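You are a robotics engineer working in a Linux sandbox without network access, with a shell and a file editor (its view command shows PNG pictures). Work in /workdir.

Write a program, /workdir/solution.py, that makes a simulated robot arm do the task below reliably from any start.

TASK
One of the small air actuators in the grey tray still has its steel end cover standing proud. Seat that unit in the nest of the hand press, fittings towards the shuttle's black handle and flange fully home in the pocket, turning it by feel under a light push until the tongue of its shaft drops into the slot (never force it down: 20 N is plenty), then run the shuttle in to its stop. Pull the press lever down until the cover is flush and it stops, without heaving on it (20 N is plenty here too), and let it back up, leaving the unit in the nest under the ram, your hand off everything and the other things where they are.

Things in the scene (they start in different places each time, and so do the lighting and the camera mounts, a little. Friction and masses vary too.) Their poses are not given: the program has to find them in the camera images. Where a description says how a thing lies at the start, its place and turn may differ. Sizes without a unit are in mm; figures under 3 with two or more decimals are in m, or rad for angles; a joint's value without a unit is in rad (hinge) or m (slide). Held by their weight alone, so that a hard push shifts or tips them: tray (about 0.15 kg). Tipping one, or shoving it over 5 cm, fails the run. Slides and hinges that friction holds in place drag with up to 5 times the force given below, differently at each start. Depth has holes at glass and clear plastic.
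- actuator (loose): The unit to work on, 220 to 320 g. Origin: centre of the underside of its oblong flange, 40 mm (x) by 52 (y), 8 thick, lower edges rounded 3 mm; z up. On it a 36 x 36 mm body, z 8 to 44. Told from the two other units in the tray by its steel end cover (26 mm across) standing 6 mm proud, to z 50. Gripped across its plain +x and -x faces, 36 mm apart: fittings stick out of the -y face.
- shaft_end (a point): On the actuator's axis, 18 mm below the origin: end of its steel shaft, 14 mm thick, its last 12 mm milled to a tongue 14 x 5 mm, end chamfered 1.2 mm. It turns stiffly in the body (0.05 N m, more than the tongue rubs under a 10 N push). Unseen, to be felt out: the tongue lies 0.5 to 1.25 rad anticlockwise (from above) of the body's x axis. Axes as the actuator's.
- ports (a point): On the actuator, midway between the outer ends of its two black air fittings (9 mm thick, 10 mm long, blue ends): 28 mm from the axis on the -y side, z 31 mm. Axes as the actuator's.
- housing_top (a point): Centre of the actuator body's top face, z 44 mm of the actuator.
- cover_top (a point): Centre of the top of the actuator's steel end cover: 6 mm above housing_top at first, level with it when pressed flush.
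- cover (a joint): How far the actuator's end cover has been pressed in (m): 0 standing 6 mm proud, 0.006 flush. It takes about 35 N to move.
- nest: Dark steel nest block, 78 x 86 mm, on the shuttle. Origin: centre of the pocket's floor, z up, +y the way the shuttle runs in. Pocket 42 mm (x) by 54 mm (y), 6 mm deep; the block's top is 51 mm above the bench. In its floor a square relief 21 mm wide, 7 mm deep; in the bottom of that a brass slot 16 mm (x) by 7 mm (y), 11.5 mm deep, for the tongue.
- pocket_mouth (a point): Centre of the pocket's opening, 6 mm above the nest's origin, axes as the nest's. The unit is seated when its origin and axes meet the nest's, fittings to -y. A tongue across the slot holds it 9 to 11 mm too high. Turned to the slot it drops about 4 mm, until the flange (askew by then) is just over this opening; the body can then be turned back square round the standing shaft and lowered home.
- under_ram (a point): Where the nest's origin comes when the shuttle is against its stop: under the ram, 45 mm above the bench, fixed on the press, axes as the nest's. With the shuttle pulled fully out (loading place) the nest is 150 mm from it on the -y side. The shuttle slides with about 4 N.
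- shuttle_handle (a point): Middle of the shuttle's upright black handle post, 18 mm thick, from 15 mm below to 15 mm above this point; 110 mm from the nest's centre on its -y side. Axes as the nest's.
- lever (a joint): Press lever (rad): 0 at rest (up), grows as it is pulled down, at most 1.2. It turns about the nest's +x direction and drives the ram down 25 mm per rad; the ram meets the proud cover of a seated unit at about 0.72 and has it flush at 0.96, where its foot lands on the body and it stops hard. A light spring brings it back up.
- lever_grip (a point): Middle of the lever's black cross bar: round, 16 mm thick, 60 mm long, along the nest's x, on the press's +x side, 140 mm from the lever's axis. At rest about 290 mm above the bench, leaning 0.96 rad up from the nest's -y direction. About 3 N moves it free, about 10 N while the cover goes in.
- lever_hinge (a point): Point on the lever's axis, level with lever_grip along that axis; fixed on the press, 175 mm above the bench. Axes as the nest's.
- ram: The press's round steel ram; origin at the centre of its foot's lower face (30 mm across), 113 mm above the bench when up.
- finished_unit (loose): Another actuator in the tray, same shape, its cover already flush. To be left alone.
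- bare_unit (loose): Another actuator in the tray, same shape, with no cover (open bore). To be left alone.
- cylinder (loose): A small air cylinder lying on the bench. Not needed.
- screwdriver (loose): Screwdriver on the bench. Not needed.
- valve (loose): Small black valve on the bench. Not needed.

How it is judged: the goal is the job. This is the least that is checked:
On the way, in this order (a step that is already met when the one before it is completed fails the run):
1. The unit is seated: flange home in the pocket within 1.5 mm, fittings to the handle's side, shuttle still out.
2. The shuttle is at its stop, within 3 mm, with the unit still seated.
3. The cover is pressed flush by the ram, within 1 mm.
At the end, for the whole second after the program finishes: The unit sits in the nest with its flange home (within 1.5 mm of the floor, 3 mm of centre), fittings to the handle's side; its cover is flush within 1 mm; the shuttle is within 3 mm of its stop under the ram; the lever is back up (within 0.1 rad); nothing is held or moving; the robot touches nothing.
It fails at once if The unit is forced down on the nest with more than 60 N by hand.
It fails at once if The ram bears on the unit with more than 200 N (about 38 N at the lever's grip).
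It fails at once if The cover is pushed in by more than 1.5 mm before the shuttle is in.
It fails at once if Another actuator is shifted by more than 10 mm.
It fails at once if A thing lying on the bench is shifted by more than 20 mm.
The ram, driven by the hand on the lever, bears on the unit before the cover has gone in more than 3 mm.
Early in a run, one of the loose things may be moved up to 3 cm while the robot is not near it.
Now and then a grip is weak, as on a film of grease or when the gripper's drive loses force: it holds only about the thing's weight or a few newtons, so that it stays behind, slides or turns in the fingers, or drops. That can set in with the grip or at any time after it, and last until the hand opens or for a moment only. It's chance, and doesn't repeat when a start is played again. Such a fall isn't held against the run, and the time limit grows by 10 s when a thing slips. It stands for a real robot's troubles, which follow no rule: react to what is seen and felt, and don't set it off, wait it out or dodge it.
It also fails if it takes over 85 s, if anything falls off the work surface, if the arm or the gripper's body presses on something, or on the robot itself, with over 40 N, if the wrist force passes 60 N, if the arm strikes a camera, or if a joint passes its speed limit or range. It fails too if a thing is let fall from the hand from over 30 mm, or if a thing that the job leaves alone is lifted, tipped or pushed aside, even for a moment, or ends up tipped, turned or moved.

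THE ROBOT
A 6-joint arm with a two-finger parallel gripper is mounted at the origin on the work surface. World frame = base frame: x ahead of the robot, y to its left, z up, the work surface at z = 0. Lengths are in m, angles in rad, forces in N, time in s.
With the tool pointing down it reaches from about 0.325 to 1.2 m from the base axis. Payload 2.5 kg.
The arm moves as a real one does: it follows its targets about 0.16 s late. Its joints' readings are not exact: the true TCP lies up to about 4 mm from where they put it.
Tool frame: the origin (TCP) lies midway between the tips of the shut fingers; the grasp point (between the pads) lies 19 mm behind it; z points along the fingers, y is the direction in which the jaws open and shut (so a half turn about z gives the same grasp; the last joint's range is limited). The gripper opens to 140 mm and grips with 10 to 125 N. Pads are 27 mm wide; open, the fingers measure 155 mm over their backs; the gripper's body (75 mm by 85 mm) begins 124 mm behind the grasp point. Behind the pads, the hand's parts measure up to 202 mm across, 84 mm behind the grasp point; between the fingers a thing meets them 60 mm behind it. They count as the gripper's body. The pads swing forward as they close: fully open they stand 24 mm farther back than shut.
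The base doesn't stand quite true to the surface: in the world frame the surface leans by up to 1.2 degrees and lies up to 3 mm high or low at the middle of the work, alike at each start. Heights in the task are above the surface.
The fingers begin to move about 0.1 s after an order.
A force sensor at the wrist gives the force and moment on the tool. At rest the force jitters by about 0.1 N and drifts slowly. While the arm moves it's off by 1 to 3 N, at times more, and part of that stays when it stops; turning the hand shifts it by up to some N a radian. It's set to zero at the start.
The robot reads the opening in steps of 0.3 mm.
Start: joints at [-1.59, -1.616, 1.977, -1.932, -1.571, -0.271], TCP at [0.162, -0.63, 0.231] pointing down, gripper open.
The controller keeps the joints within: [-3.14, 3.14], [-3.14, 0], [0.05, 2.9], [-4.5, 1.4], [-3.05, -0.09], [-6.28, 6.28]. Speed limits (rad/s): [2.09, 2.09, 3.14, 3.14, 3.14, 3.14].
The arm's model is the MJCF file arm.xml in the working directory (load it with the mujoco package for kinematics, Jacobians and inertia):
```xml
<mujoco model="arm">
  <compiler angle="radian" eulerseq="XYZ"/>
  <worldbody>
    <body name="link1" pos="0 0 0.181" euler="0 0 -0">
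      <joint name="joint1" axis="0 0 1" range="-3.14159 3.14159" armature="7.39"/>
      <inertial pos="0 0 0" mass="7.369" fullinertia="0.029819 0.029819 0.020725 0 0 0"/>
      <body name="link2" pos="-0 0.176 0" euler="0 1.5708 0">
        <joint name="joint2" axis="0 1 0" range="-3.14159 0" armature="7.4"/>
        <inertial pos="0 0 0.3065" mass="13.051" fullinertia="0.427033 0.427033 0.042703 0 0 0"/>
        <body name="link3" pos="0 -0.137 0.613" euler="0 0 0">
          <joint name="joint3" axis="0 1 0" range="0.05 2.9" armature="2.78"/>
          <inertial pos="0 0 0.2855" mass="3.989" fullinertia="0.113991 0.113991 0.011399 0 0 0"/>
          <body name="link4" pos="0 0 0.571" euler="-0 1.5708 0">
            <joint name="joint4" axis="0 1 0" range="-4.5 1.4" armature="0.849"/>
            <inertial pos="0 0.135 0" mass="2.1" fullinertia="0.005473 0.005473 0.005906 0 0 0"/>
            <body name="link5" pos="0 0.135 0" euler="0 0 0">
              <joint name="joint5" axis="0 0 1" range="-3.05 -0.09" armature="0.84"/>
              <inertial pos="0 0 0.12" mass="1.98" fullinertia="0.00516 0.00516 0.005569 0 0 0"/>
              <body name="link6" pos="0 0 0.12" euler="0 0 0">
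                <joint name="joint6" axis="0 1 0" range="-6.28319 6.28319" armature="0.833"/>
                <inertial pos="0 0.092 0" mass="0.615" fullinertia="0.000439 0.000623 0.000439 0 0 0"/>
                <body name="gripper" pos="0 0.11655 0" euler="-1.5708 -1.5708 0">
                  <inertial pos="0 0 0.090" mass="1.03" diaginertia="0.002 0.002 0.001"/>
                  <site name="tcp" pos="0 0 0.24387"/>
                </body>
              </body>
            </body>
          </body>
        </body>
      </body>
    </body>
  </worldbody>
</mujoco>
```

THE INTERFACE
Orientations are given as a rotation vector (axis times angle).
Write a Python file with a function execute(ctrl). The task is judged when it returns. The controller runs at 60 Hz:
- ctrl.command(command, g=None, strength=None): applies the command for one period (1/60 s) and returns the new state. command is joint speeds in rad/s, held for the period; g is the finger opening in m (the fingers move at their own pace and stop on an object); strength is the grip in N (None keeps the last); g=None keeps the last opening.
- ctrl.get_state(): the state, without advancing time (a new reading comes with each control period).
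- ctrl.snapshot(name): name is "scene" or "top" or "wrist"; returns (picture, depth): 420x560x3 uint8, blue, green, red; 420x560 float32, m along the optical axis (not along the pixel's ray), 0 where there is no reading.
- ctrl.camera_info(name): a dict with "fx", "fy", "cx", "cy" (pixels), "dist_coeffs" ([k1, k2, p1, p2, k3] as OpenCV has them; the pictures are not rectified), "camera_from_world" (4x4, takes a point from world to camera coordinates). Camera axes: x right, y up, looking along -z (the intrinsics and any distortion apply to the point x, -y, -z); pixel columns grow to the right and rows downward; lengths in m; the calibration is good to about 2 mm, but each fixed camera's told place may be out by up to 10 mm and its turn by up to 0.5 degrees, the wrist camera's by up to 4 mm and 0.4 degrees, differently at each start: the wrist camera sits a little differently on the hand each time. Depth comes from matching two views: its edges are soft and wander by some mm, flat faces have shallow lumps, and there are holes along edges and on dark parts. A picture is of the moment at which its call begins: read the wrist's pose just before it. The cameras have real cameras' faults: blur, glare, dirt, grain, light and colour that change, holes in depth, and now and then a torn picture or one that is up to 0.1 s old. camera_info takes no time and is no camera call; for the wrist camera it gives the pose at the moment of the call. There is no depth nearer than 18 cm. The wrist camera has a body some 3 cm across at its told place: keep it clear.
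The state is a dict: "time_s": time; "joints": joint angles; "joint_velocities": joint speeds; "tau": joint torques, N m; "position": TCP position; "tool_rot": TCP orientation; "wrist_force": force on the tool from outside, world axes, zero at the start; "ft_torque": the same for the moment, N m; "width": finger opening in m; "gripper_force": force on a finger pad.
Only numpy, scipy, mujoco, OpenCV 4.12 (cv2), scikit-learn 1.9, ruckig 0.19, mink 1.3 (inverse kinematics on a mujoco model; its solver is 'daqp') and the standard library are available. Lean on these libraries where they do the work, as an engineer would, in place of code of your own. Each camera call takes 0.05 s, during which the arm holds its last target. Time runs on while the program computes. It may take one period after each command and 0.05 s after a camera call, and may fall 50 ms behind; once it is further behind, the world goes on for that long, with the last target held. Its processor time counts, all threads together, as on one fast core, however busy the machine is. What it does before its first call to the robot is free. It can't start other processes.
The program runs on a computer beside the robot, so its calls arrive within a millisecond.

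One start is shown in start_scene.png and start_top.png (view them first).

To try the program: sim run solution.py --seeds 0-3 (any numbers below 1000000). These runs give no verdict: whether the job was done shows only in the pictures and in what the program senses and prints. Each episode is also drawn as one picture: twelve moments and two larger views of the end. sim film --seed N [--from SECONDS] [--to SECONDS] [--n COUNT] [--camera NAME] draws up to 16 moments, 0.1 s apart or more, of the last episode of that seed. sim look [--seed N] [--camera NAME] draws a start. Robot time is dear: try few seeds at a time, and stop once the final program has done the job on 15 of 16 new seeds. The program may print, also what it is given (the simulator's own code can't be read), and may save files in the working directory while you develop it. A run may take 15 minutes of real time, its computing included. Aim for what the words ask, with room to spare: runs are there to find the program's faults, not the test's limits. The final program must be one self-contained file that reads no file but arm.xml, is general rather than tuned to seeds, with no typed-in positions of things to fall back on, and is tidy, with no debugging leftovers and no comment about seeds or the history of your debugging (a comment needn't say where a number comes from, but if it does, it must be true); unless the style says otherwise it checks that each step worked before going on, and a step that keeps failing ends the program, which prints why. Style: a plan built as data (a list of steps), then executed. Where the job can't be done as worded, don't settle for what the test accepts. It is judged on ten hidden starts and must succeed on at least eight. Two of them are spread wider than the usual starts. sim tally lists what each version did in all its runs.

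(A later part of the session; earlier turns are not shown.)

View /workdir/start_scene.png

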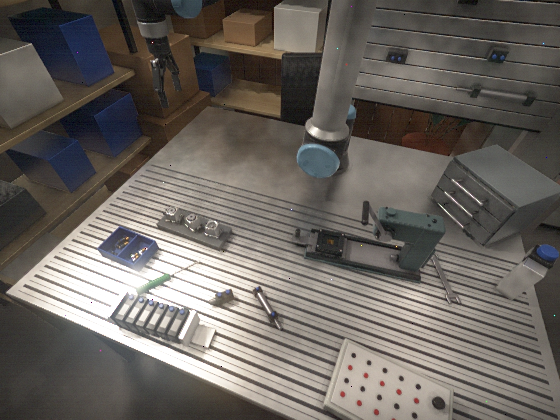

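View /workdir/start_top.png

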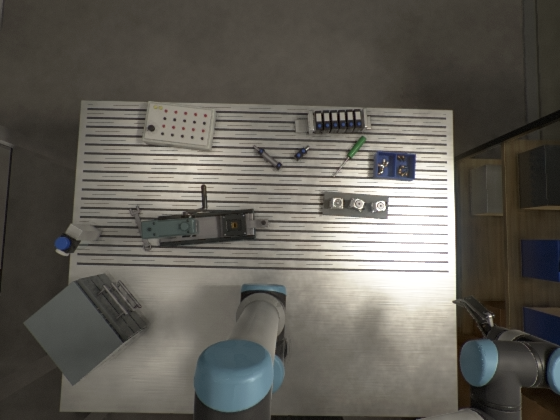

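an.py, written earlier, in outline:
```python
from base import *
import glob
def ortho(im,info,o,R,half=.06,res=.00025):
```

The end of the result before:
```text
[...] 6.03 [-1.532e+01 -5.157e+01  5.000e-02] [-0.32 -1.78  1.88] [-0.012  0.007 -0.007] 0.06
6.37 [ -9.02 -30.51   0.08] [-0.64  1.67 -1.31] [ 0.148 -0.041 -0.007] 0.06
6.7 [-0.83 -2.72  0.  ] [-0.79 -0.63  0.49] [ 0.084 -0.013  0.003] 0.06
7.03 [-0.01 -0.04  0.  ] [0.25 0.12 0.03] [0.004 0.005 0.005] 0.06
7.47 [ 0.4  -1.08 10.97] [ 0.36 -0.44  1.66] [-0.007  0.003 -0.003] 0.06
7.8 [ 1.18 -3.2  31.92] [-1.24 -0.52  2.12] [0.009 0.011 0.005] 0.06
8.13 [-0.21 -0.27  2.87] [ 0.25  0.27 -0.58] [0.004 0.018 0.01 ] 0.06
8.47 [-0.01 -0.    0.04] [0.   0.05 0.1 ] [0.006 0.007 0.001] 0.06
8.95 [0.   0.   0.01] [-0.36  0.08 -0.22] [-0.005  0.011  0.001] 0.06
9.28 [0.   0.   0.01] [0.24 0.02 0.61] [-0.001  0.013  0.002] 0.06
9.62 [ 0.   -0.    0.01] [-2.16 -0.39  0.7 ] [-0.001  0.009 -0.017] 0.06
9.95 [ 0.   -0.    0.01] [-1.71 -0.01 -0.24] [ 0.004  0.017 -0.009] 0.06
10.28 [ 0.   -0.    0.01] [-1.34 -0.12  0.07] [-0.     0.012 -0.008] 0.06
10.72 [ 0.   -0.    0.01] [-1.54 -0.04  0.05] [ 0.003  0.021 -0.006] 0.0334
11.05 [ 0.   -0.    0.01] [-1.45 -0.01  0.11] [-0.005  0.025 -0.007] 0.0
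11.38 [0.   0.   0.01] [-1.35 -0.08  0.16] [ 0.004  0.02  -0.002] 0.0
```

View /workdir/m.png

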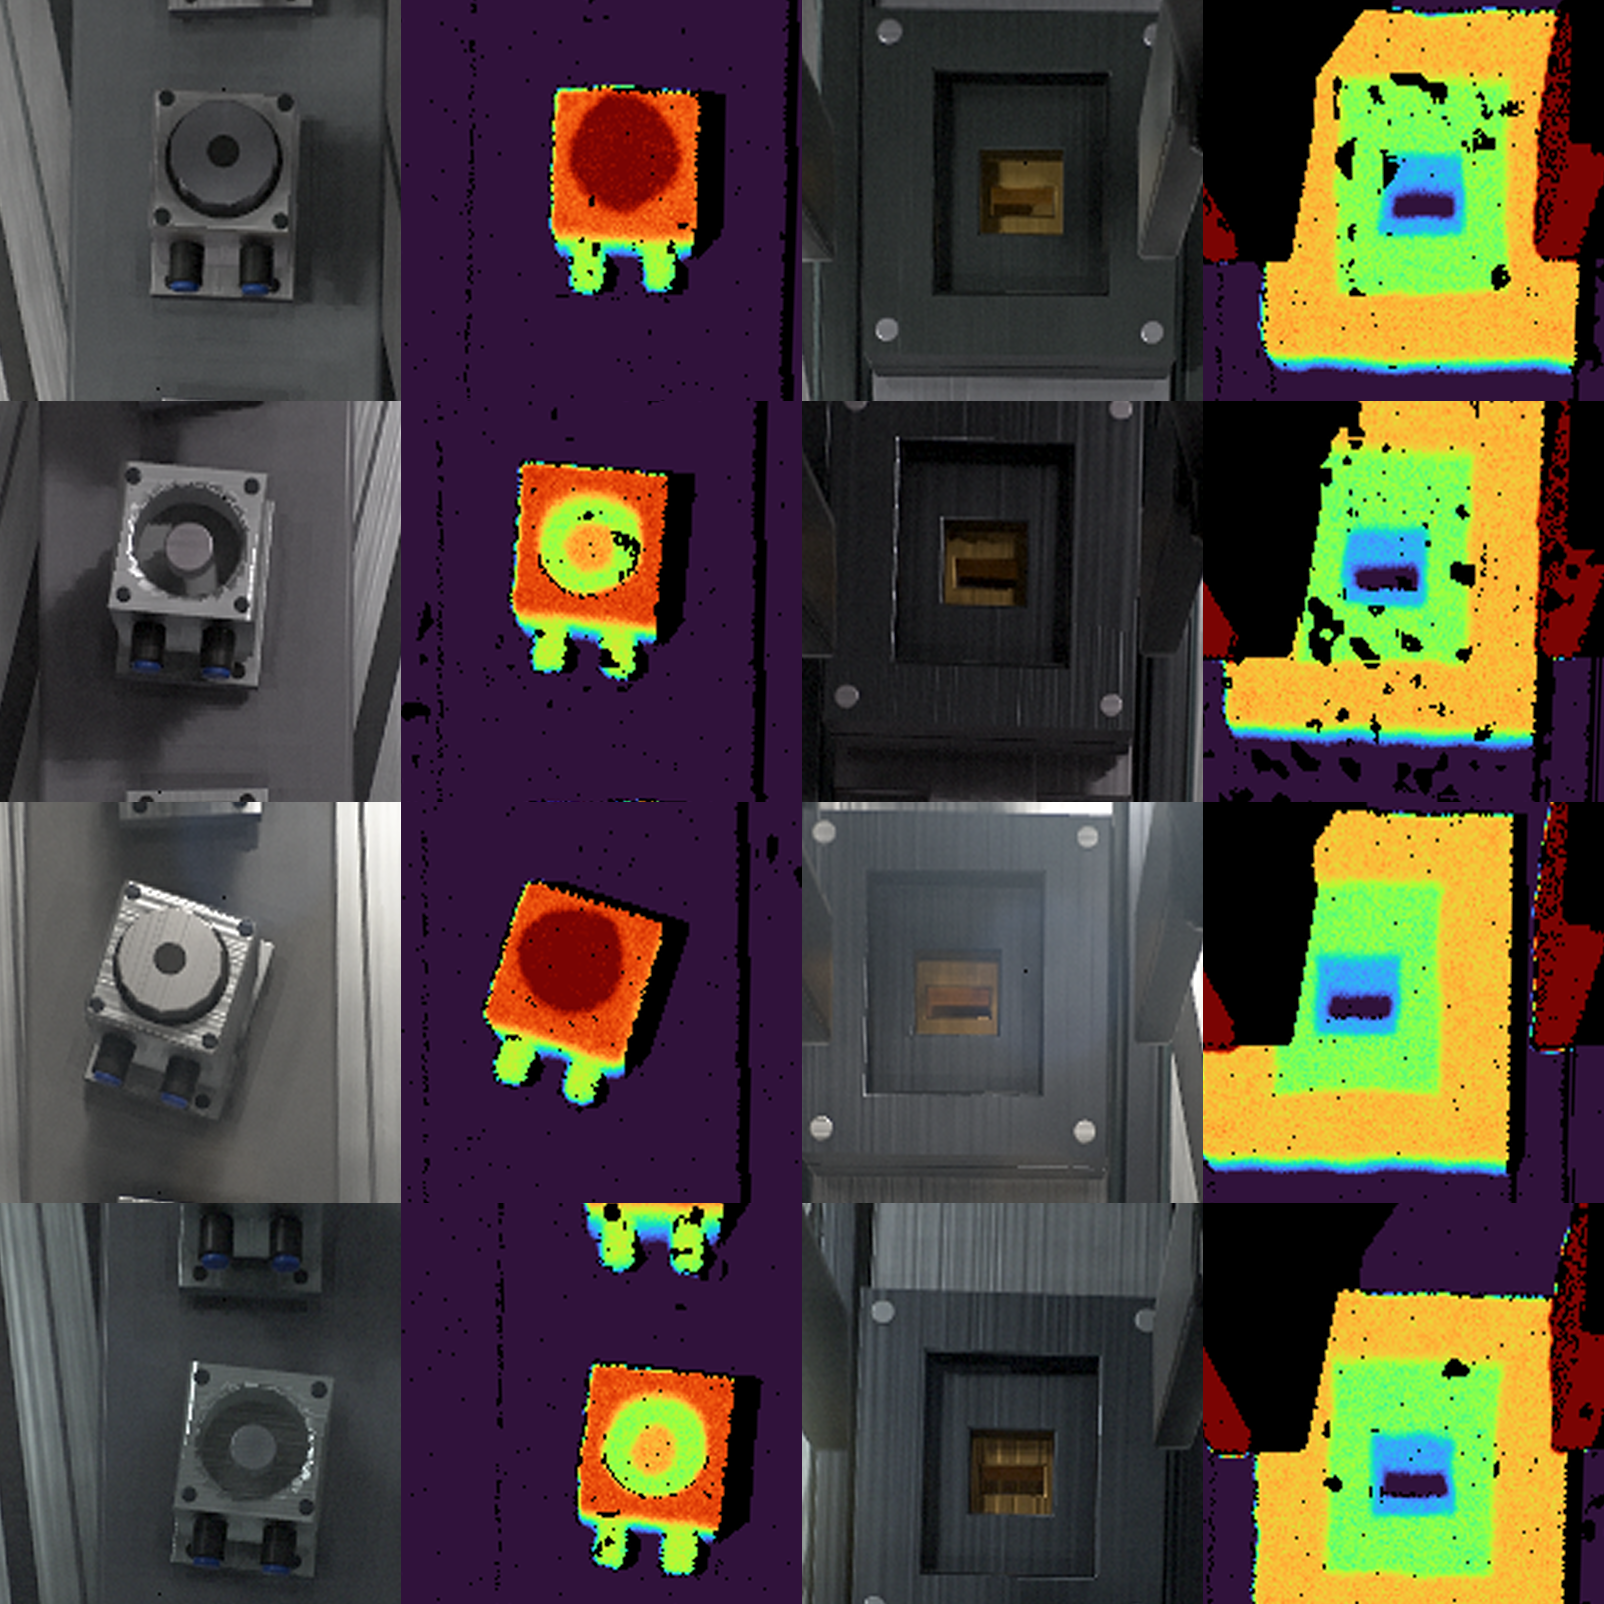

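```bash
cd /workdir; cat > an2.py <<'E'
from an import *
def dots(im,info,o,R,pts,rad,sign,reach=.004):
    res=.00025; g=cv2.cvtColor(im,cv2.COLOR_BGR2GRAY).astype(np.float32); out=[]
    for p,r in zip(pts,rad):
        n=int((r+.0012)/res); y,x=np.mgrid[-n:n+1,-n:n+1]*res; d=np.hypot(x,y)
        t=(sign*np.tanh((r-d)/.0004)).astype(np.float32)
        pa=ortho(g[...,None],info,o+R@p,R,r+.0012+reach,res)
        s=cv2.matchTemplate(pa,t,cv2.TM_CCOEFF_NORMED); i,j=np.unravel_index(s.argmax(),s.shape); c=(s.shape[0]-1)/2
        out.append((p[0]+(j-c)*res,p[1]-(i-c)*res,s.max()))
    return np.array(out)
for f in sorted(glob.glob('d/w*')):
    o=pickle.load(open(f,'rb')); c,pr,tr=o['coarse']; print(f)
    for k in ('nest200','nest100','nestrot'):
      for (im,dep),info,st in o[k]:
        P=cloud(dep,info); c=plane(P[dep>0]); h=P[...,2]-P[...,:2]@c[:2]-c[2]
        m=(dep>0)&(np.linalg.norm(P[...,:2]-pr[1],axis=-1)<.03)&(abs(h-.038)<.002); ctr=P[m][:,:2].mean(0)
        O=np.r_[ctr,.051+ctr@c[:2]+c[2]]; n=np.r_[-c[:2],1]; R=Rot.from_rotvec(np.cross([0,0,1],n)).as_matrix()@rz(pr[2])
        pts=np.array([(x,y,0) for x in(-.033,.033) for y in(-.037,.037)])
        d=dots(im,info,O,R,pts,[.003]*4,1,.006); w=d[:,2]>.7
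        if w.sum()<2: print(k,d); continue
        a=pts[w,0]+1j*pts[w,1]; b=d[w,0]+1j*d[w,1]; r=((b-b.mean())*np.conj(a-a.mean())).sum()/(abs(a-a.mean())**2).sum(); t=b.mean()-a.mean()*r/abs(r)
        print(k,((O+R@[t.real,t.imag,0])*1000).round(2),round(pr[2]+np.angle(r),4),round(abs(r),4),d[:,2].round(2),(abs(a*r/abs(r)+t-b)*1000).round(2))
    for cam in('top','scene'):
        (im,dep),info,st=o[cam][0]; P=cloud(dep,info)[dep>0]; L=(P-O)@R+[0,0,.051]
        m=(L[:,2]>.275)&(L[:,2]<.32)&(L[:,0]>.06)&(L[:,0]<.2)&(abs(L[:,1])<.15); print(cam,m.sum(),np.percentile(L[m],[2,50,98],axis=0).round(3).tolist())
E
python an2.py
```

```text
d/w504_30.pk
nest200 [510.69  33.84  43.39] -0.1896 1.0028 [0.95 0.91 0.9  0.88] [0.2  0.11 0.16 0.14]
nest200 [510.63  33.84  43.4 ] -0.1896 1.0028 [0.95 0.91 0.9  0.88] [0.2  0.11 0.16 0.14]
nest100 [510.21  33.61  43.6 ] -0.1886 1.0038 [0.94 0.91 0.91 0.65] [0.11 0.2  0.21]
nest100 [510.28  33.53  43.61] -0.1902 1.0047 [0.93 0.91 0.91 0.65] [0.04 0.29 0.3 ]
nestrot [511.1   33.42  43.87] -0.1906 1.0036 [0.94 0.95 0.92 0.93] [0.24 0.12 0.12 0.24]
nestrot [511.11  33.52  43.89] -0.1906 1.0036 [0.95 0.95 0.93 0.94] [0.24 0.12 0.12 0.24]
top 39 [[0.061, 0.049, 0.275], [0.085, 0.052, 0.286], [0.11, 0.058, 0.292]]
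scene 120 [[0.062, 0.046, 0.294], [0.09, 0.054, 0.307], [0.115, 0.059, 0.311]]
d/w510_125.pk
nest200 [505.42 137.35  48.44] 0.0254 1.0032 [0.95 0.96 0.94 0.95] [0.18 0.11 0.16 0.24]
nest200 [505.45 137.44  48.43] 0.0246 1.0041 [0.96 0.96 0.94 0.95] [0.2  0.21 0.21 0.2 ]
nest100 [504.78 137.07  48.5 ] 0.0246 1.0041 [0.95 0.96 0.9  0.94] [0.2  0.21 0.21 0.2 ]
nest100 [504.75 137.03  48.5 ] 0.0282 1.004 [0.95 0.96 0.91 0.94] [0.2 0.2 0.2 0.2]
nestrot [505.91 136.67  48.4 ] 0.0264 1.0032 [0.92 0.94 0.91 0.36] [0.19 0.15 0.15]
nestrot [505.95 136.64  48.42] 0.0254 1.0016 [0.93 0.93 0.91 0.36] [0.16 0.14 0.02]
top 46 [[0.062, 0.054, 0.279], [0.087, 0.058, 0.295], [0.113, 0.064, 0.301]]
scene 130 [[0.063, 0.057, 0.284], [0.094, 0.064, 0.292], [0.122, 0.073, 0.295]]
d/w534_149.pk
nest200 [524.16 157.41  47.86] -0.1923 0.9965 [0.94 0.96 0.95 0.93] [0.2  0.14 0.14 0.2 ]
nest200 [524.22 157.34  47.85] -0.1915 0.9955 [0.94 0.96 0.95 0.93] [0.16 0.19 0.29 0.26]
nest100 [524.19 157.24  47.47] -0.1905 0.9983 [0.93 0.96 0.92 0.89] [0.14 0.03 0.15 0.14]
nest100 [524.22 157.19  47.47] -0.1913 0.9992 [0.96 0.96 0.94 0.92] [0.18 0.07 0.09 0.07]
nestrot [528.12 155.58  47.58] -0.1905 0.9976 [0.92 0.9  0.92 0.48] [0.19 0.11 0.11]
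nestrot [528.06 155.54  47.56] -0.1916 0.9977 [0.92 0.9  0.92 0.43] [0.09 0.1  0.2 ]
top 52 [[0.062, 0.053, 0.277], [0.09, 0.057, 0.297], [0.115, 0.065, 0.304]]
scene 113 [[0.061, 0.051, 0.285], [0.088, 0.059, 0.291], [0.11, 0.065, 0.294]]
d/w625_79.pk
nest200 [630.57  66.16  47.47] 0.1889 0.9977 [0.93 0.95 0.95 0.95] [0.19 0.09 0.12 0.14]
nest200 [630.51  66.12  47.48] 0.1907 0.9994 [0.93 0.95 0.95 0.95] [0.14 0.09 0.05 0.02]
nest100 [630.11  65.81  47.17] 0.1889 0.9977 [0.92 0.93 0.92 0.77] [0.14 0.12 0.09 0.19]
nest100 [630.16  65.75  47.17] 0.1898 0.9986 [0.92 0.94 0.92 0.77] [0.15 0.12 0.12 0.03]
nestrot [631.82  62.2   47.16] 0.1907 0.9986 [0.93 0.93 0.52 0.94] [0.12 0.1  0.02]
nestrot [631.67  62.09  47.18] 0.189 0.9977 [0.93 0.92 0.52 0.94] [0.2  0.09 0.12]
top 48 [[0.062, 0.059, 0.276], [0.084, 0.062, 0.292], [0.108, 0.069, 0.299]]
scene 165 [[0.061, 0.041, 0.281], [0.088, 0.047, 0.29], [0.118, 0.055, 0.292]]
```

```bash
cd /workdir; cat > solution.py <<'E'
"""Seat the actuator with the proud cover in the hand press and press its cover flush.

Poses are 4x4 matrices; lengths are in m. The job is the list PLAN at the end of the file.
"""
from collections import Counter, namedtuple

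import cv2
import mujoco
import numpy as np
from scipy import ndimage
from scipy.optimize import least_squares
from scipy.spatial.transform import Rotation

MM = 1e-3
DT = 1 / 60
LAG = 0.16
JOINT_SPEED = 0.7 * np.array([2.09, 2.09, 3.14, 3.14, 3.14, 3.14])
inv, norm = np.linalg.inv, np.linalg.norm


class Failed(Exception):
    """A step did not work; `resume` names the step to go back to, if not the plan's own choice."""

    def __init__(self, why, resume=None):
        super().__init__(why)
        self.resume = resume


def require(ok, why, resume=None):
    if not ok:
        raise Failed(why, resume)


# ---------------------------------------------------------------- geometry

def pose(p=(0, 0, 0), rotvec=(0, 0, 0)):
    T = np.eye(4)
    T[:3, :3] = Rotation.from_rotvec(rotvec).as_matrix()
    T[:3, 3] = p
    return T


def at(x=0.0, y=0.0, z=0.0, yaw=0.0):
    return pose((x, y, z), (0, 0, yaw))


def apply(T, points):
    return np.asarray(points) @ T[:3, :3].T + T[:3, 3]


def rotvec_of(T):
    return Rotation.from_matrix(T[:3, :3]).as_rotvec()


def yaw_of(T):
    return np.arctan2(T[1, 0] - T[0, 1], T[0, 0] + T[1, 1])


def tilt_of(T):
    return np.arccos(np.clip(T[2, 2], -1, 1))


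def patch(xs, ys, z):
    return np.array([(x, y, z) for x in xs for y in ys], float) * MM


# The hand pointing down, jaws along x, camera on the -y side.
DOWN = np.array([[0, -1, 0, 0], [-1, 0, 0, 0], [0, 0, -1, 0], [0, 0, 0, 1.0]])
GRIP = at(z=15 * MM) @ DOWN          # the hand in the unit's frame: fingertips clear of the flange
GRIP_FORCE = 60.0
NEST_HEIGHT = 45 * MM
BODY_TOP = 44 * MM
TRAVEL = 150 * MM
HANDLE_Y = -110 * MM
LEVER_RADIUS, LEVER_SWEEP, BAR_RADIUS = 140 * MM, 0.96, 8 * MM
PAD_HALF_WIDTH = 13.5 * MM
CARRY_HEIGHT = 0.11                  # of the unit's origin: its shaft clears the other units

# Heights above the bench at sample points of the press (from the nest) and of the tray.
PRESS_SHAPE = np.vstack([
    patch((-31, -10, 10, 31), (-35, -12, 12, 35), 50), patch((-20, 0, 20), range(132, 290, 25), 222),
    patch((-35, 0, 35), (58, 95), 17), patch((-35, 0, 35), (-56,), 20), patch((0,), (-110,), 60),
    patch((-68,), range(-60, 100, 38), 0), patch((68,), (-60, -25, 10), 0)])
TRAY_SHAPE = np.vstack([
    patch((-9, 9), (-89, -71, -9, 9, 71, 89), 66), patch((-39, 39), range(-116, 117, 29), 23),
    patch((-62, 62), range(-116, 117, 58), 0), patch((-30, 0, 30), (-142, 142), 0)])

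# Round marks: centre, radius, and whether brighter (+1) or darker (-1) than their surroundings.
NEST_MARKS = [(p, 3 * MM, 1) for p in patch((-33, 33), (-37, 37), 6)]
UNIT_MARKS = [(p, 2.1 * MM, -1) for p in patch((-15, 15), (-15, 15), 44)] \
    + [(np.array([0, 0, 50 * MM]), 4 * MM, -1)]


def unit_distance(P):
    """Signed distance from points in the unit's frame to the surface of the unit."""
    x, y, z = (P / MM).T

    def solid(*excess):
        e = np.stack(excess)
        return norm(np.maximum(e, 0), axis=0) + np.minimum(e.max(0), 0)

    r = np.hypot(x, y)
    return MM * np.min([
        solid(abs(x) - 20, abs(y) - 26, abs(z - 4) - 4),
        solid(abs(x) - 18, abs(y) - 18, abs(z - 22) - 22),
        solid(r - 13, abs(z - 25) - 25),
        solid(r - 7, abs(z) - 18),
        solid(np.hypot(abs(x) - 9, z - 31) - 4.5, abs(y + 14) - 14)], axis=0)


# ---------------------------------------------------------------- the arm

class Arm:
    """Cartesian control: `target` is the pose last ordered, `hand` the pose last read."""

    def __init__(self, ctrl, model):
        self.ctrl, self.model, self.data = ctrl, model, mujoco.MjData(model)
        self.state = ctrl.get_state()
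        self.q = np.array(self.state["joints"])
        self.target = self.forward(self.q)
        self.opening, self.bias = None, np.zeros(3)

    @property
    def hand(self):
        return pose(self.state["position"], self.state["tool_rot"])

    @property
    def force(self):
        return self.state["wrist_force"] - self.bias

    @property
    def width(self):
        return self.state["width"]

    def forward(self, q):
        self.data.qpos[:] = q
        mujoco.mj_kinematics(self.model, self.data)
        T = np.eye(4)
        T[:3, :3], T[:3, 3] = self.data.site_xmat[0].reshape(3, 3), self.data.site_xpos[0]
        return T

    def solve(self, goal):
        q, J = self.q.copy(), np.zeros((6, 6))
        for _ in range(40):
            T = self.forward(q)
            error = np.r_[goal[:3, 3] - T[:3, 3], rotvec_of(goal @ inv(T))]
            if abs(error).max() < 1e-5:
                low, high = self.model.jnt_range.T
                require(np.all((q > low + 0.03) & (q < high - 0.03)), "a joint would reach its limit")
                return q
            mujoco.mj_comPos(self.model, self.data)
            mujoco.mj_jacSite(self.model, self.data, J[:3], J[3:], 0)
            dq = np.linalg.solve(J, error)
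            q += dq / max(1, abs(dq).max() / 0.4)
        raise Failed("a pose is out of reach")

    def tick(self, goal):
        """Order `goal` for one control period."""
        speed = (self.solve(goal) - self.q) / DT
        speed /= max(1, (abs(speed) / JOINT_SPEED).max())
        self.state = self.ctrl.command(speed, self.opening, GRIP_FORCE)
        self.q = self.q + speed * DT
        self.target = self.forward(self.q)

    def hold(self, seconds):
        for _ in range(round(seconds / DT)):
            self.tick(self.target)

    def settle(self):
        """Wait until the arm has caught up with its target."""
        for _ in range(40):
            self.hold(DT)
            if abs(self.state["joints"] - self.q).max() < 2e-4:
                break

    def tare(self):
        readings = []
        for _ in range(5):
            self.hold(DT)
            readings.append(self.state["wrist_force"])
        self.bias = np.mean(readings, axis=0)

    def move(self, goal, speed=0.35, guard=25.0):
        """Move smoothly in a straight line; stop and back off if the hand meets something."""
        start = self.target
        shift, turn = goal[:3, 3] - start[:3, 3], rotvec_of(goal @ inv(start))
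        seconds = max(0.2, norm(shift) / speed, np.sqrt(norm(shift) / 0.35), norm(turn) / 1.1,
                      2.2 * (abs(self.solve(goal) - self.q) / JOINT_SPEED).max())
        path, steps = [start], int(seconds / DT)
        for u in np.arange(1, steps + 1) / steps:
            s = u ** 3 * (10 - 15 * u + 6 * u * u)
            T = pose(rotvec=s * turn) @ start
            T[:3, 3] = start[:3, 3] + s * shift
            self.tick(T)
            path.append(T)
            if norm(self.force) > guard:
                for T in path[:-round(3 * LAG / DT):-2]:
                    self.tick(T)
                raise Failed("the hand met something in its way")

    def fingers(self, opening):
        """Order an opening and wait until the fingers stand still."""
        self.opening = opening
        self.hold(0.15)
        for _ in range(15):
            before = self.width
            self.hold(0.1)
            if abs(self.width - before) < 0.5 * MM:
                break


# ---------------------------------------------------------------- seeing

class View:
    """One picture with its depth readings as points in the world."""

    def __init__(self, ctrl, name, correction=np.eye(4)):
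        info = ctrl.camera_info(name)
        picture, depth = ctrl.snapshot(name)
        self.grey = cv2.cvtColor(picture, cv2.COLOR_BGR2GRAY).astype(np.float32)
        self.K = np.array([[info["fx"], 0, info["cx"]], [0, info["fy"], info["cy"]], [0, 0, 1]])
        self.camera = correction @ inv(info["camera_from_world"]) @ np.diag([1.0, -1, -1, 1])
        rows, columns = np.nonzero(depth > 0)
        require(len(rows) > 5000, f"no depth from the {name} camera")
        rays = cv2.undistortPoints(np.c_[columns, rows].astype(np.float32)[:, None], self.K,
                                   np.array(info["dist_coeffs"], float))[:, 0]
        self.points = apply(self.camera, np.c_[rays, np.ones(len(rays))] * depth[rows, columns, None])

    def bench(self, around, reach):
        """The bench's frame: z along its normal, origin on it under the world's origin."""
        P = self.points[::7]
        P = P[(norm(P[:, :2] - around[:2], axis=1) < reach) & (abs(P[:, 2]) < 0.03)]
        require(len(P) > 300, "the bench is not in view")
        A = np.c_[P[:, :2], np.ones(len(P))]
        counts, edges = np.histogram(P[:, 2], np.arange(-0.03, 0.03, 2 * MM))
        plane = np.array([0, 0, edges[np.argmax(counts > counts.max() / 2)] + 2 * MM])
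        for band in (8, 5, 4, 3, 3):
            near = abs(A @ plane - P[:, 2]) < band * MM
            plane = np.linalg.lstsq(A[near], P[near, 2], rcond=None)[0]
        return pose((0, 0, plane[2]), (plane[1], -plane[0], 0))

    def face_on(self, frame, half, cell):
        """The wrist camera's picture as it falls on the xy plane of `frame`, rows along y."""
        n = round(half / cell)
        grid = np.array([[cell, 0, -n * cell], [0, cell, -n * cell], [0, 0, 1]])
        H = self.K @ (inv(self.camera) @ frame)[:3, [0, 1, 3]] @ grid
        return cv2.warpPerspective(self.grey, H, (2 * n + 1,) * 2,
                                   flags=cv2.INTER_CUBIC | cv2.WARP_INVERSE_MAP)

    def align(self, frame, marks, reach):
        """Shift and turn `frame` in its xy plane on to its round marks; None if too few are seen."""
        cell, expected, seen = 0.2 * MM, [], []
        for centre, radius, sign in marks:
            n = round((radius + 1.2 * MM) / cell)
            r = np.hypot(*np.mgrid[-n:n + 1, -n:n + 1]) * cell
            disc = (sign * np.tanh((radius - r) / (0.4 * MM))).astype(np.float32)
            scores = cv2.matchTemplate(self.face_on(frame @ pose(centre), n * cell + reach, cell),
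                                       disc, cv2.TM_CCOEFF_NORMED)
            _, score, _, peak = cv2.minMaxLoc(scores)
            if score > 0.6:
                expected.append(complex(*centre[:2]))
                seen.append(expected[-1] + complex(*(np.array(peak) - len(scores) // 2)) * cell)
        expected, seen = np.array(expected), np.array(seen)
        while len(seen) >= 3:
            turn = np.angle(np.vdot(expected - expected.mean(), seen - seen.mean()))
            shifts = seen - expected * np.exp(1j * turn)
            misfit = abs(shifts - shifts.mean())
            if misfit.max() < 0.6 * MM:
                return frame @ at(shifts.mean().real, shifts.mean().imag, yaw=turn)
            expected, seen = np.delete(expected, misfit.argmax()), np.delete(seen, misfit.argmax())
        return None


def find_shape(points, shape, origin_height, cell, yaws, near=None):
    """Match sample heights to a height map of `points`; gives x, y, yaw and the mean misfit."""
    margin = norm(shape[:, :2], axis=1).max() + 2 * cell
    corner = points[:, :2].min(0) - margin
    heights = np.full(((points[:, :2].max(0) + margin - corner) / cell).astype(int) + 2, -1, np.float32)
    np.maximum.at(heights, tuple(np.rint((points[:, :2] - corner) / cell).astype(int).T), points[:, 2])
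    heights = np.where(heights < -0.5, cv2.dilate(heights, np.ones((3, 3))), heights)
    cells = np.argwhere(abs(heights - origin_height) < 0.02)
    if near is not None:
        cells = cells[norm(cells * cell + corner - near, axis=1) < 0.025]
    require(len(cells), "nothing of the right height is in view")
    stride, best = [heights.shape[1], 1], (np.inf,)
    for yaw in yaws:
        offsets = np.rint(apply(at(yaw=yaw), shape)[:, :2] / cell).astype(int) @ stride
        found = heights.ravel()[(cells @ stride)[:, None] + offsets]
        misfit = np.minimum(abs(found - shape[:, 2].astype(np.float32)), 0.02).mean(1)
        best = min(best, (misfit.min(), *(cells[misfit.argmin()] * cell + corner), yaw))
    return (*best[1:], best[0])


def find_nest(view, guess):
    """The nest's pose from the wrist camera: roughly by its pocket's depth, finely by its screws."""
    bench = view.bench(guess[:3, 3], 0.3)
    local = inv(bench) @ guess
    frame = bench @ at(local[0, 3], local[1, 3], NEST_HEIGHT, yaw_of(local))
    P = apply(inv(frame), view.points)
    top = P[(abs(P[:, :2]).max(1) < 0.075) & (abs(P[:, 2] - 6 * MM) < 2 * MM)]
    require(len(top) > 1500, "the nest is not in view")
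    x, y = np.percentile(top[:, :2], [3, 97], axis=0).mean(0)
    nest = view.align(frame @ at(x, y, np.median(top[:, 2]) - 6 * MM), NEST_MARKS, 8 * MM)
    require(nest is not None, "the nest's screws are not visible")
    return nest


def find_upright_units(view, bench):
    """(pose, height of the cover above the body) of each actuator standing in view."""
    P, cell, units = apply(inv(bench), view.points), 1.5 * MM, []
    P = P[(P[:, 2] > 0.05) & (P[:, 2] < 0.1)]
    high = P[P[:, 2] > 0.064]
    require(len(high) > 300, "no actuator is in view")
    cells = tuple(((high[:, :2] - high[:, :2].min(0)) / cell).astype(int).T)
    taken = np.zeros(np.max(cells, axis=1) + 1, bool)
    taken[cells] = True
    labels, count = ndimage.label(ndimage.binary_opening(ndimage.binary_closing(np.pad(taken, 2)))[2:-2, 2:-2])
    for label in range(1, count + 1):
        top = high[labels[cells] == label]
        if len(top) < 300:
            continue
        (x, y), size, degrees = cv2.minAreaRect((top[:, :2] / MM).astype(np.float32))
        if min(size) < 30 or max(size) > 46:
            continue
        r = norm(top[:, :2] - (x * MM, y * MM), axis=1)
        rim, middle = top[r > 15.5 * MM, 2], P[norm(P[:, :2] - (x * MM, y * MM), axis=1) < 11 * MM, 2]
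        if min(len(rim), len(middle)) < 30:
            continue
        turns = [at(x * MM, y * MM, np.median(rim) - BODY_TOP, np.radians(degrees + 90 * k)) for k in range(4)]
        fittings = [np.all(abs(apply(inv(T), P) / MM - (0, -25, 33)) < (15, 4, 4), axis=1).sum() for T in turns]
        units.append((bench @ turns[np.argmax(fittings)], np.median(middle) - np.median(rim)))
    return units


def fit_unit(points, guess, rounds=(4 * MM, 1 * MM)):
    """Fit the unit's shape to `points`; gives its pose and the share of the points that lie on it."""
    points = points[::max(1, len(points) // 500)]
    centre = at(z=35 * MM)
    for scale in rounds:
        local = apply(inv(guess @ centre), points)
        fit = least_squares(lambda v: unit_distance(apply(centre @ inv(pose(v[:3], v[3:])), local)),
                            np.zeros(6), loss="cauchy", f_scale=scale, x_scale=[0.02] * 3 + [1] * 3,
                            max_nfev=15, ftol=1e-3)
        guess = guess @ centre @ pose(fit.x[:3], fit.x[3:]) @ inv(centre)
    return guess, np.mean(abs(fit.fun) < 1.5 * MM)


# ---------------------------------------------------------------- the steps

class Job:
    """What is known so far, and one method for each step of the plan."""

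    def __init__(self, ctrl, model):
        self.ctrl, self.arm = ctrl, Arm(ctrl, model)
        self.mount = np.eye(4)       # correction of the wrist camera's told pose, in the hand's frame
        self.held = inv(GRIP)        # the unit in the hand's frame
        self.bench = self.nest = self.tray = self.unit = self.hinge = None
        self.angle = 0.0             # of the lever

    def look(self):
        self.arm.settle()
        self.arm.hold(0.05)
        hand = self.arm.hand
        return View(self.ctrl, "wrist", hand @ self.mount @ inv(hand))

    def travel(self, goal, height):
        """Go to `goal` with the fingertips at least `height` up while crossing."""
        for T in (self.arm.target, goal):
            if T is goal or T[2, 3] < height - 2 * MM:
                self.arm.move(at(z=max(0, height - T[2, 3])) @ T)
        if goal[2, 3] < height:
            self.arm.move(goal)

    def unit_in_nest(self):
        """The held unit's pose in the nest's frame."""
        return inv(self.nest) @ self.arm.hand @ self.held

    def survey(self):
        view = View(self.ctrl, "top")
        self.bench = view.bench(np.array([0.6, 0]), 0.45)
        P = apply(inv(self.bench), view.points)
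        P = P[(norm(P[:, :2], axis=1) < 1.2) & (P[:, 0] > 0.15) & (P[:, 2] > -0.03)]
        x, y, yaw, misfit = find_shape(P, PRESS_SHAPE, NEST_HEIGHT, 5 * MM, np.arange(-np.pi, np.pi, 0.06))
        require(misfit < 8 * MM, "the press was not found")
        self.nest = self.bench @ at(x, y, NEST_HEIGHT, yaw)
        x, y, yaw, misfit = find_shape(P, TRAY_SHAPE, 0.065, 5 * MM, yaw + np.arange(-1.57, 1.57, 0.08))
        require(misfit < 8 * MM, "the tray was not found")
        self.tray = self.bench @ at(x, y, 0, yaw)

    def measure_nest(self):
        """See the nest with the hand turned two ways, which also shows how the camera is mounted."""
        self.mount, self.arm.opening, sightings = np.eye(4), 0.1, []
        for yaw in (-1.2, 0):
            goal = self.nest @ at(0, -15 * MM, 60 * MM, yaw) @ DOWN
            self.travel(goal, 0.1 if norm(self.arm.target[:2, 3] - goal[:2, 3]) < 0.05 else 0.16)
            self.nest = find_nest(self.look(), self.nest)
            sightings.append((self.arm.hand, inv(self.arm.hand) @ self.nest))

        def mount(v):
            return pose((v[0], v[1], 0), (v[2], v[3], 0))

        def disagreement(v):
            a, b = (hand @ mount(v) @ seen for hand, seen in sightings)
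            return np.r_[(a - b)[:2, 3] / (0.2 * MM), (a - b)[:2, 2] / 0.002, v[2:] / 0.004]

        self.mount = mount(least_squares(disagreement, np.zeros(4)).x)
        require(norm(self.mount[:3, 3]) < 12 * MM, "the two views of the nest disagree")
        self.nest = sightings[-1][0] @ self.mount @ sightings[-1][1]
        self.bench = self.nest @ at(z=-NEST_HEIGHT)
        print("DBG mount", self.mount[:3, 3] / MM, rotvec_of(self.mount), self.nest[:3, 3], yaw_of(self.nest))

    def proud_unit(self, view, near):
        units = [T for T, proud in find_upright_units(view, view.bench(near[:3, 3], 0.3))
                 if 3.5 * MM < proud < 8.5 * MM and norm((T - near)[:2, 3]) < 0.16]
        require(len(units) == 1, f"{len(units)} units with a proud cover are in view")
        return units[0]

    def choose_unit(self):
        self.arm.opening = 0.1
        self.travel(self.tray @ at(0, 25 * MM, 0.17) @ DOWN, 0.1)
        self.unit = self.proud_unit(self.look(), self.tray)

    def grip(self):
        self.arm.opening = 0.07
        self.arm.move(self.unit @ at(z=75 * MM) @ GRIP)
        view = self.look()
        unit = self.proud_unit(view, self.unit)
        aligned = view.align(unit, UNIT_MARKS, 2.5 * MM)
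        print("DBG unit", None if aligned is None else (inv(unit) @ aligned)[:3, 3] / MM, yaw_of(unit))
        self.unit = unit if aligned is None else aligned
        self.arm.tare()
        self.arm.opening = 0.055
        self.arm.move(self.unit @ at(z=45 * MM) @ GRIP)
        self.arm.move(self.unit @ GRIP, speed=0.08, guard=10)
        self.arm.settle()
        self.arm.fingers(0.0)
        self.held = inv(GRIP)
        require(abs(self.arm.width - 36 * MM) < 3 * MM, "the fingers did not close on the body")

    def check_hold(self):
        """Measure the unit's pose in the hand; gives how far it has slid since the last time."""
        require(self.arm.width > 30 * MM, "the unit is no longer in the hand")
        view = self.look()
        hand = self.arm.hand
        P = apply(inv(hand), view.points)
        P = P[(abs(P[:, 1]) < 15.5 * MM) & (abs(P[:, 0]) < 45 * MM) & (P[:, 2] < 14 * MM) & (P[:, 2] > -60 * MM)]
        require(len(P) > 300, "the unit is not visible in the hand")
        held, share = fit_unit(P, self.held)
        aligned = view.align(hand @ held, UNIT_MARKS, 2.5 * MM)
        print("DBG hold", len(P), share, (GRIP @ held)[:3, 3] / MM, rotvec_of(GRIP @ held), self.arm.width, self.arm.force)
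        if aligned is not None:
            held = inv(hand) @ aligned
            print("DBG   al", apply(GRIP @ held, [0, 0, BODY_TOP]) / MM, rotvec_of(GRIP @ held))
            top = apply(GRIP @ held, [0, 0, BODY_TOP])
            self.held = inv(GRIP) @ at(top[0], top[1], top[2] - BODY_TOP, yaw_of(GRIP @ held))

    def lift(self):
        self.arm.move(self.unit @ at(z=25 * MM) @ GRIP, speed=0.06)
        self.arm.move(self.unit @ at(z=CARRY_HEIGHT - 25 * MM) @ GRIP)
        self.check_hold()

    def carry(self):
        self.arm.move(self.nest @ at(z=CARRY_HEIGHT - NEST_HEIGHT, yaw=-0.3) @ inv(self.held))
        self.arm.move(self.nest @ at(z=28 * MM, yaw=-0.3) @ inv(self.held))
        self.check_hold()

    def feel(self, yaw, push, done, seconds, rate=0.5):
        """Keep a light push on the held unit while turning it to `yaw`, until done(height, yaw)."""
        arm = self.arm
        now = inv(self.nest) @ arm.target @ self.held
        p, turn = now[:3, 3].copy(), yaw_of(now)
        for _ in range(round(seconds / DT)):
            f = arm.force @ self.nest[:3, :3]
            sideways = f[:2] * max(0, 1 - 3 / max(norm(f[:2]), 1e-6))
            p[:2] += np.clip(0.15 * MM * sideways, -3 * MM, 3 * MM) * DT
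            p[2] += np.clip(0.3 * MM * (f[2] - push), -6 * MM, 10 * MM) * DT
            turn += np.clip(yaw - turn, -rate * DT, rate * DT)
            arm.tick(self.nest @ at(*p, turn) @ inv(self.held))
            now = self.unit_in_nest()
            if done(now[2, 3], yaw_of(now), f[2]):
                return True
        return False

    def find_slot(self):
        self.arm.move(self.nest @ at(z=13 * MM, yaw=-0.3) @ inv(self.held), speed=0.03, guard=10)
        self.arm.settle()
        self.arm.tare()
        self.feel(-0.3, 9, lambda z, yaw, f: f > 5, 4)
        print("DBG touch", self.unit_in_nest()[:3, 3] / MM)
        ok = self.feel(-1.4, 9, lambda z, yaw, f: z < 7.5 * MM, 6, 0.35)
        print("DBG drop", self.unit_in_nest()[:3, 3] / MM, yaw_of(self.unit_in_nest()))
        require(ok, "the tongue did not drop")

    def seat(self):
        self.feel(yaw_of(self.unit_in_nest()), 6, lambda z, yaw, f: f > 4, 2)
        print("DBG rest", self.unit_in_nest()[:3, 3] / MM, yaw_of(self.unit_in_nest()))
        ok = self.feel(0, 9, lambda z, yaw, f: z < 1.5 * MM and f > 7, 8, 0.6)
        print("DBG home", self.unit_in_nest()[:3, 3] / MM, yaw_of(self.unit_in_nest()))
        self.check_hold()
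        require(ok, "the flange did not go home")

    def release(self):
        self.arm.fingers(0.06)
        self.arm.move(self.nest @ at(z=70 * MM) @ GRIP)
        self.look()

    def run_shuttle(self):
        arm = self.arm
        start = HANDLE_Y - 9 * MM - PAD_HALF_WIDTH
        arm.opening = 0.0
        arm.move(self.nest @ at(0, start - 12 * MM, 60 * MM) @ DOWN)
        arm.move(self.nest @ at(0, start - 12 * MM, -5 * MM) @ DOWN, guard=12)
        arm.settle()
        arm.tare()
        y = start - 12 * MM
        for _ in range(600):
            f = -arm.force @ self.nest[:3, 1]
            gone = (inv(self.nest) @ arm.hand)[1, 3] - start
            speed = np.interp(y - start, [-8 * MM, 2 * MM, 20 * MM, 120 * MM, 142 * MM], [0.02, 0.012, 0.08, 0.08, 0.008])
            y += speed * DT
            arm.tick(self.nest @ at(0, y, -5 * MM) @ DOWN)
            if f > 28:
                break
        print("DBG shuttle", gone, f)
        arm.move(self.nest @ at(0, y - 15 * MM, -5 * MM) @ DOWN, guard=50)
        arm.move(self.nest @ at(0, y - 40 * MM, 60 * MM) @ DOWN)
        self.look()

    def find_lever(self):
        self.arm.move(self.nest @ at(0.03, -0.04, 0.3) @ DOWN)
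        self.arm.move(self.nest @ at(0.088, 0.09, 0.3) @ DOWN)
        P = apply(inv(self.nest), self.look().points)
        P = P[(P[:, 0] > 0.06) & (P[:, 0] < 0.14) & (abs(P[:, 2] - 0.245) < 0.02) & (abs(P[:, 1] - 0.05) < 0.05)]
        print("DBG bar", len(P), np.percentile(P, [2, 50, 98], axis=0))
        bar = np.array([0.088, np.median(P[:, 1]) + 2 * MM, 0.245])
        self.hinge = self.nest @ at(bar[0], bar[1] + LEVER_RADIUS * np.cos(LEVER_SWEEP), 0.13)

    def on_lever(self, angle):
        """The shut fingertips resting on the bar when the lever is at `angle`."""
        rise = LEVER_SWEEP - angle
        return (self.hinge @ at(0, -LEVER_RADIUS * np.cos(rise), LEVER_RADIUS * np.sin(rise))
                @ pose(rotvec=(-rise / 2, 0, 0)) @ at(z=BAR_RADIUS) @ DOWN)

    def pull_lever(self):
        arm = self.arm
        arm.move(self.on_lever(-0.1))
        arm.settle()
        arm.tare()
        self.angle = -0.1
        for _ in range(900):
            f = norm(arm.force)
            self.angle += np.interp(self.angle, [0, 0.1, 0.6, 0.7, 0.85, 0.9], [0.15, 0.35, 0.35, 0.15, 0.15, 0.04]) * DT
            arm.tick(self.on_lever(self.angle))
            if f > 19 or self.angle > 1.05:
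                break
        arm.hold(0.4)
        print("DBG lever", self.angle, arm.force)

    def let_up(self):
        for angle in np.linspace(self.angle, -0.15, 130):
            self.arm.tick(self.on_lever(angle))
        self.arm.move(self.nest @ at(0.088, 0.09, 0.3) @ DOWN)
        self.look()


Step = namedtuple("Step", "name action tries")
PLAN = [
    Step("survey", Job.survey, 3),
    Step("measure nest", Job.measure_nest, 3),
    Step("choose unit", Job.choose_unit, 3),
    Step("grip", Job.grip, 1),
    Step("lift", Job.lift, 1),
    Step("carry", Job.carry, 1),
    Step("find slot", Job.find_slot, 1),
    Step("seat", Job.seat, 1),
    Step("release", Job.release, 1),
    Step("run shuttle", Job.run_shuttle, 1),
    Step("find lever", Job.find_lever, 1),
    Step("pull lever", Job.pull_lever, 1),
    Step("let up", Job.let_up, 1),
]


def execute(ctrl):
    job = Job(ctrl, mujoco.MjModel.from_xml_path("arm.xml"))
    names, failures, index = [step.name for step in PLAN], Counter(), 0
    while index < len(PLAN):
        step = PLAN[index]
        try:
            step.action(job)
        except Failed as failure:
            failures[step.name] += 1
            print(f"{job.arm.state['time_s']:5.1f} s  {step.name}: FAILED, {failure}")
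            if failures[step.name] >= step.tries:
                print(f"Stopping: '{step.name}' keeps failing.")
                return
            index = names.index(failure.resume or step.name)
        else:
            print(f"{job.arm.state['time_s']:5.1f} s  {step.name}: done")
            index += 1
E
cat > dev.py <<'E'
import numpy as np, pickle, traceback, time
np.set_printoptions(precision=3,suppress=True,linewidth=150)
import importlib.util
spec=importlib.util.spec_from_file_location('sol','/workdir/solution.py'); sol=importlib.util.module_from_spec(spec); spec.loader.exec_module(sol)
class Spy:
    def __init__(s,c): s.c=c; s.log=[]; s.snaps=[]
    def command(s,v,g=None,strength=None):
        st=s.c.command(v,g,strength); s.log.append((st,np.array(v))); return st
    def get_state(s): return s.c.get_state()
    def camera_info(s,n): return s.c.camera_info(n)
    def snapshot(s,n):
        st=s.c.get_state(); info=s.c.camera_info(n); r=s.c.snapshot(n); s.snaps.append((n,r,info,st)); return r
def execute(ctrl):
    spy=Spy(ctrl); jobs=[]; init=sol.Job.__init__
    def ini(self,*a): init(self,*a); jobs.append(self)
    sol.Job.__init__=ini
    try: sol.execute(spy)
    except Exception: traceback.print_exc(); print(traceback.format_exc())
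    j=jobs[0]; name=f'/workdir/d/r{int(j.nest[0,3]*1000)}_{int(j.nest[1,3]*1000)}.pk'; print(name)
    pickle.dump(dict(log=spy.log,snaps=spy.snaps,job={k:v for k,v in vars(j).items() if isinstance(v,np.ndarray)}),open(name,'wb'))
E
time sim run dev.py --seeds 1-2
```

```text
seed 1: ran (29.12 s, 0.11 s of it while the program computed)
  peaks (forces smoothed over 0.04 s; joint_speed as a share of its limit): {'wrist_N': 60.53, 'joint_speed': 0.66}
  printed:
      0.0 s  survey: done
    DBG mount [2.458 2.303 0.   ] [-0.001  0.002  0.   ] [0.628 0.063 0.041] 0.18991561719885644
      5.4 s  measure nest: done
      6.8 s  choose unit: done
    DBG unit None -0.10397526843692818
      9.7 s  grip: done
    DBG hold 5368 0.9757914338919925 [ 0.608  0.296 -0.366] [ 0.001 -0.007 -0.005] 0.033624999999999995 [ 0.061 -0.033 -2.455]
    DBG   al [ 0.085  0.908 43.632] [ 0.001 -0.007  0.002]
     11.2 s  lift: done
    DBG hold 5327 0.9774859287054409 [ 0.398  0.13  -0.336] [-0.003  0.002 -0.009] 0.033624999999999995 [-0.047 -0.176 -2.229]
     13.2 s  carry: done
    DBG touch [ 0.067 -0.026 10.352]
    DBG drop [-0.188  0.073  7.493] -0.8880553249714782
     17.3 s  find slot: done
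    DBG rest [-0.016  0.01   5.799] -0.8880575507570255
    DBG home [-0.022  0.156 -0.204] 5.515386935050748e-05
    DBG hold 6794 0.5544933078393881 [ 2.401 -8.046  0.516] [-0.221 -0.06   0.183] 0.033624999999999995 [-3.646  2.621 10.26 ]
     22.9 s  seat: done
     24.3 s  release: done
    DBG shuttle 0.1324947962639641 31.517061310063795
     29.0 s  run shuttle: FAILED, the hand met something in its way
    Stopping: 'run shuttle' keeps failing.
    /workdir/d/r628_62.pk
seed 2: ran (46.86 s, 0.11 s of it while the program computed)
  peaks (forces smoothed over 0.04 s; joint_speed as a share of its limit): {'wrist_N': 45.18, 'joint_speed': 0.67}
  printed:
      0.0 s  survey: done
    DBG mount [ 3.523 -1.35   0.   ] [0.003 0.    0.   ] [0.525 0.154 0.041] -0.1922693950082757
      6.0 s  measure nest: done
      7.5 s  choose unit: done
    DBG unit None -0.3420978225647285
     10.2 s  grip: done
    DBG hold 5517 0.9780876494023905 [ 0.29   0.107 -0.398] [ 0.005 -0.006  0.   ] 0.033624999999999995 [-0.223 -0.07  -2.448]
     11.7 s  lift: done
    DBG hold 5492 0.9727272727272728 [-0.052 -0.014 -0.441] [ 0.    -0.002  0.008] 0.033624999999999995 [-0.076  0.047 -2.343]
     13.8 s  carry: done
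    DBG touch [ 0.025  0.005 10.855]
    DBG drop [-0.231 -0.037  7.466] -1.1213918290346645
     18.6 s  find slot: done
    DBG rest [-0.028 -0.005  6.128] -1.1214121306318106
    DBG home [-0.046 -0.218  0.129] -8.731367486806208e-05
    DBG hold 7193 0.5544747081712063 [ 4.005 -8.218  0.72 ] [-0.226 -0.154  0.031] 0.033624999999999995 [-4.154 -2.988 10.64 ]
     24.4 s  seat: done
     25.8 s  release: done
    DBG shuttle 0.1374679562573205 30.717107918597378
     31.9 s  run shuttle: done
    DBG bar 2028 [[0.061 0.051 0.24 ]
     [0.089 0.057 0.251]
     [0.117 0.066 0.254]]
     33.8 s  find lever: done
    DBG lever 0.9933759782923277 [ -9.071 -11.415  20.155]
     42.2 s  pull lever: done
     45.5 s  let up: done
    /workdir/d/r524_153.pk
seed 1 drawn, picture: /workdir/pics/film_8_1.png
seed 2 drawn, picture: /workdir/pics/film_8_2.png
2 run

real	1m32.262s
user	0m0.027s
sys	0m0.021s
```

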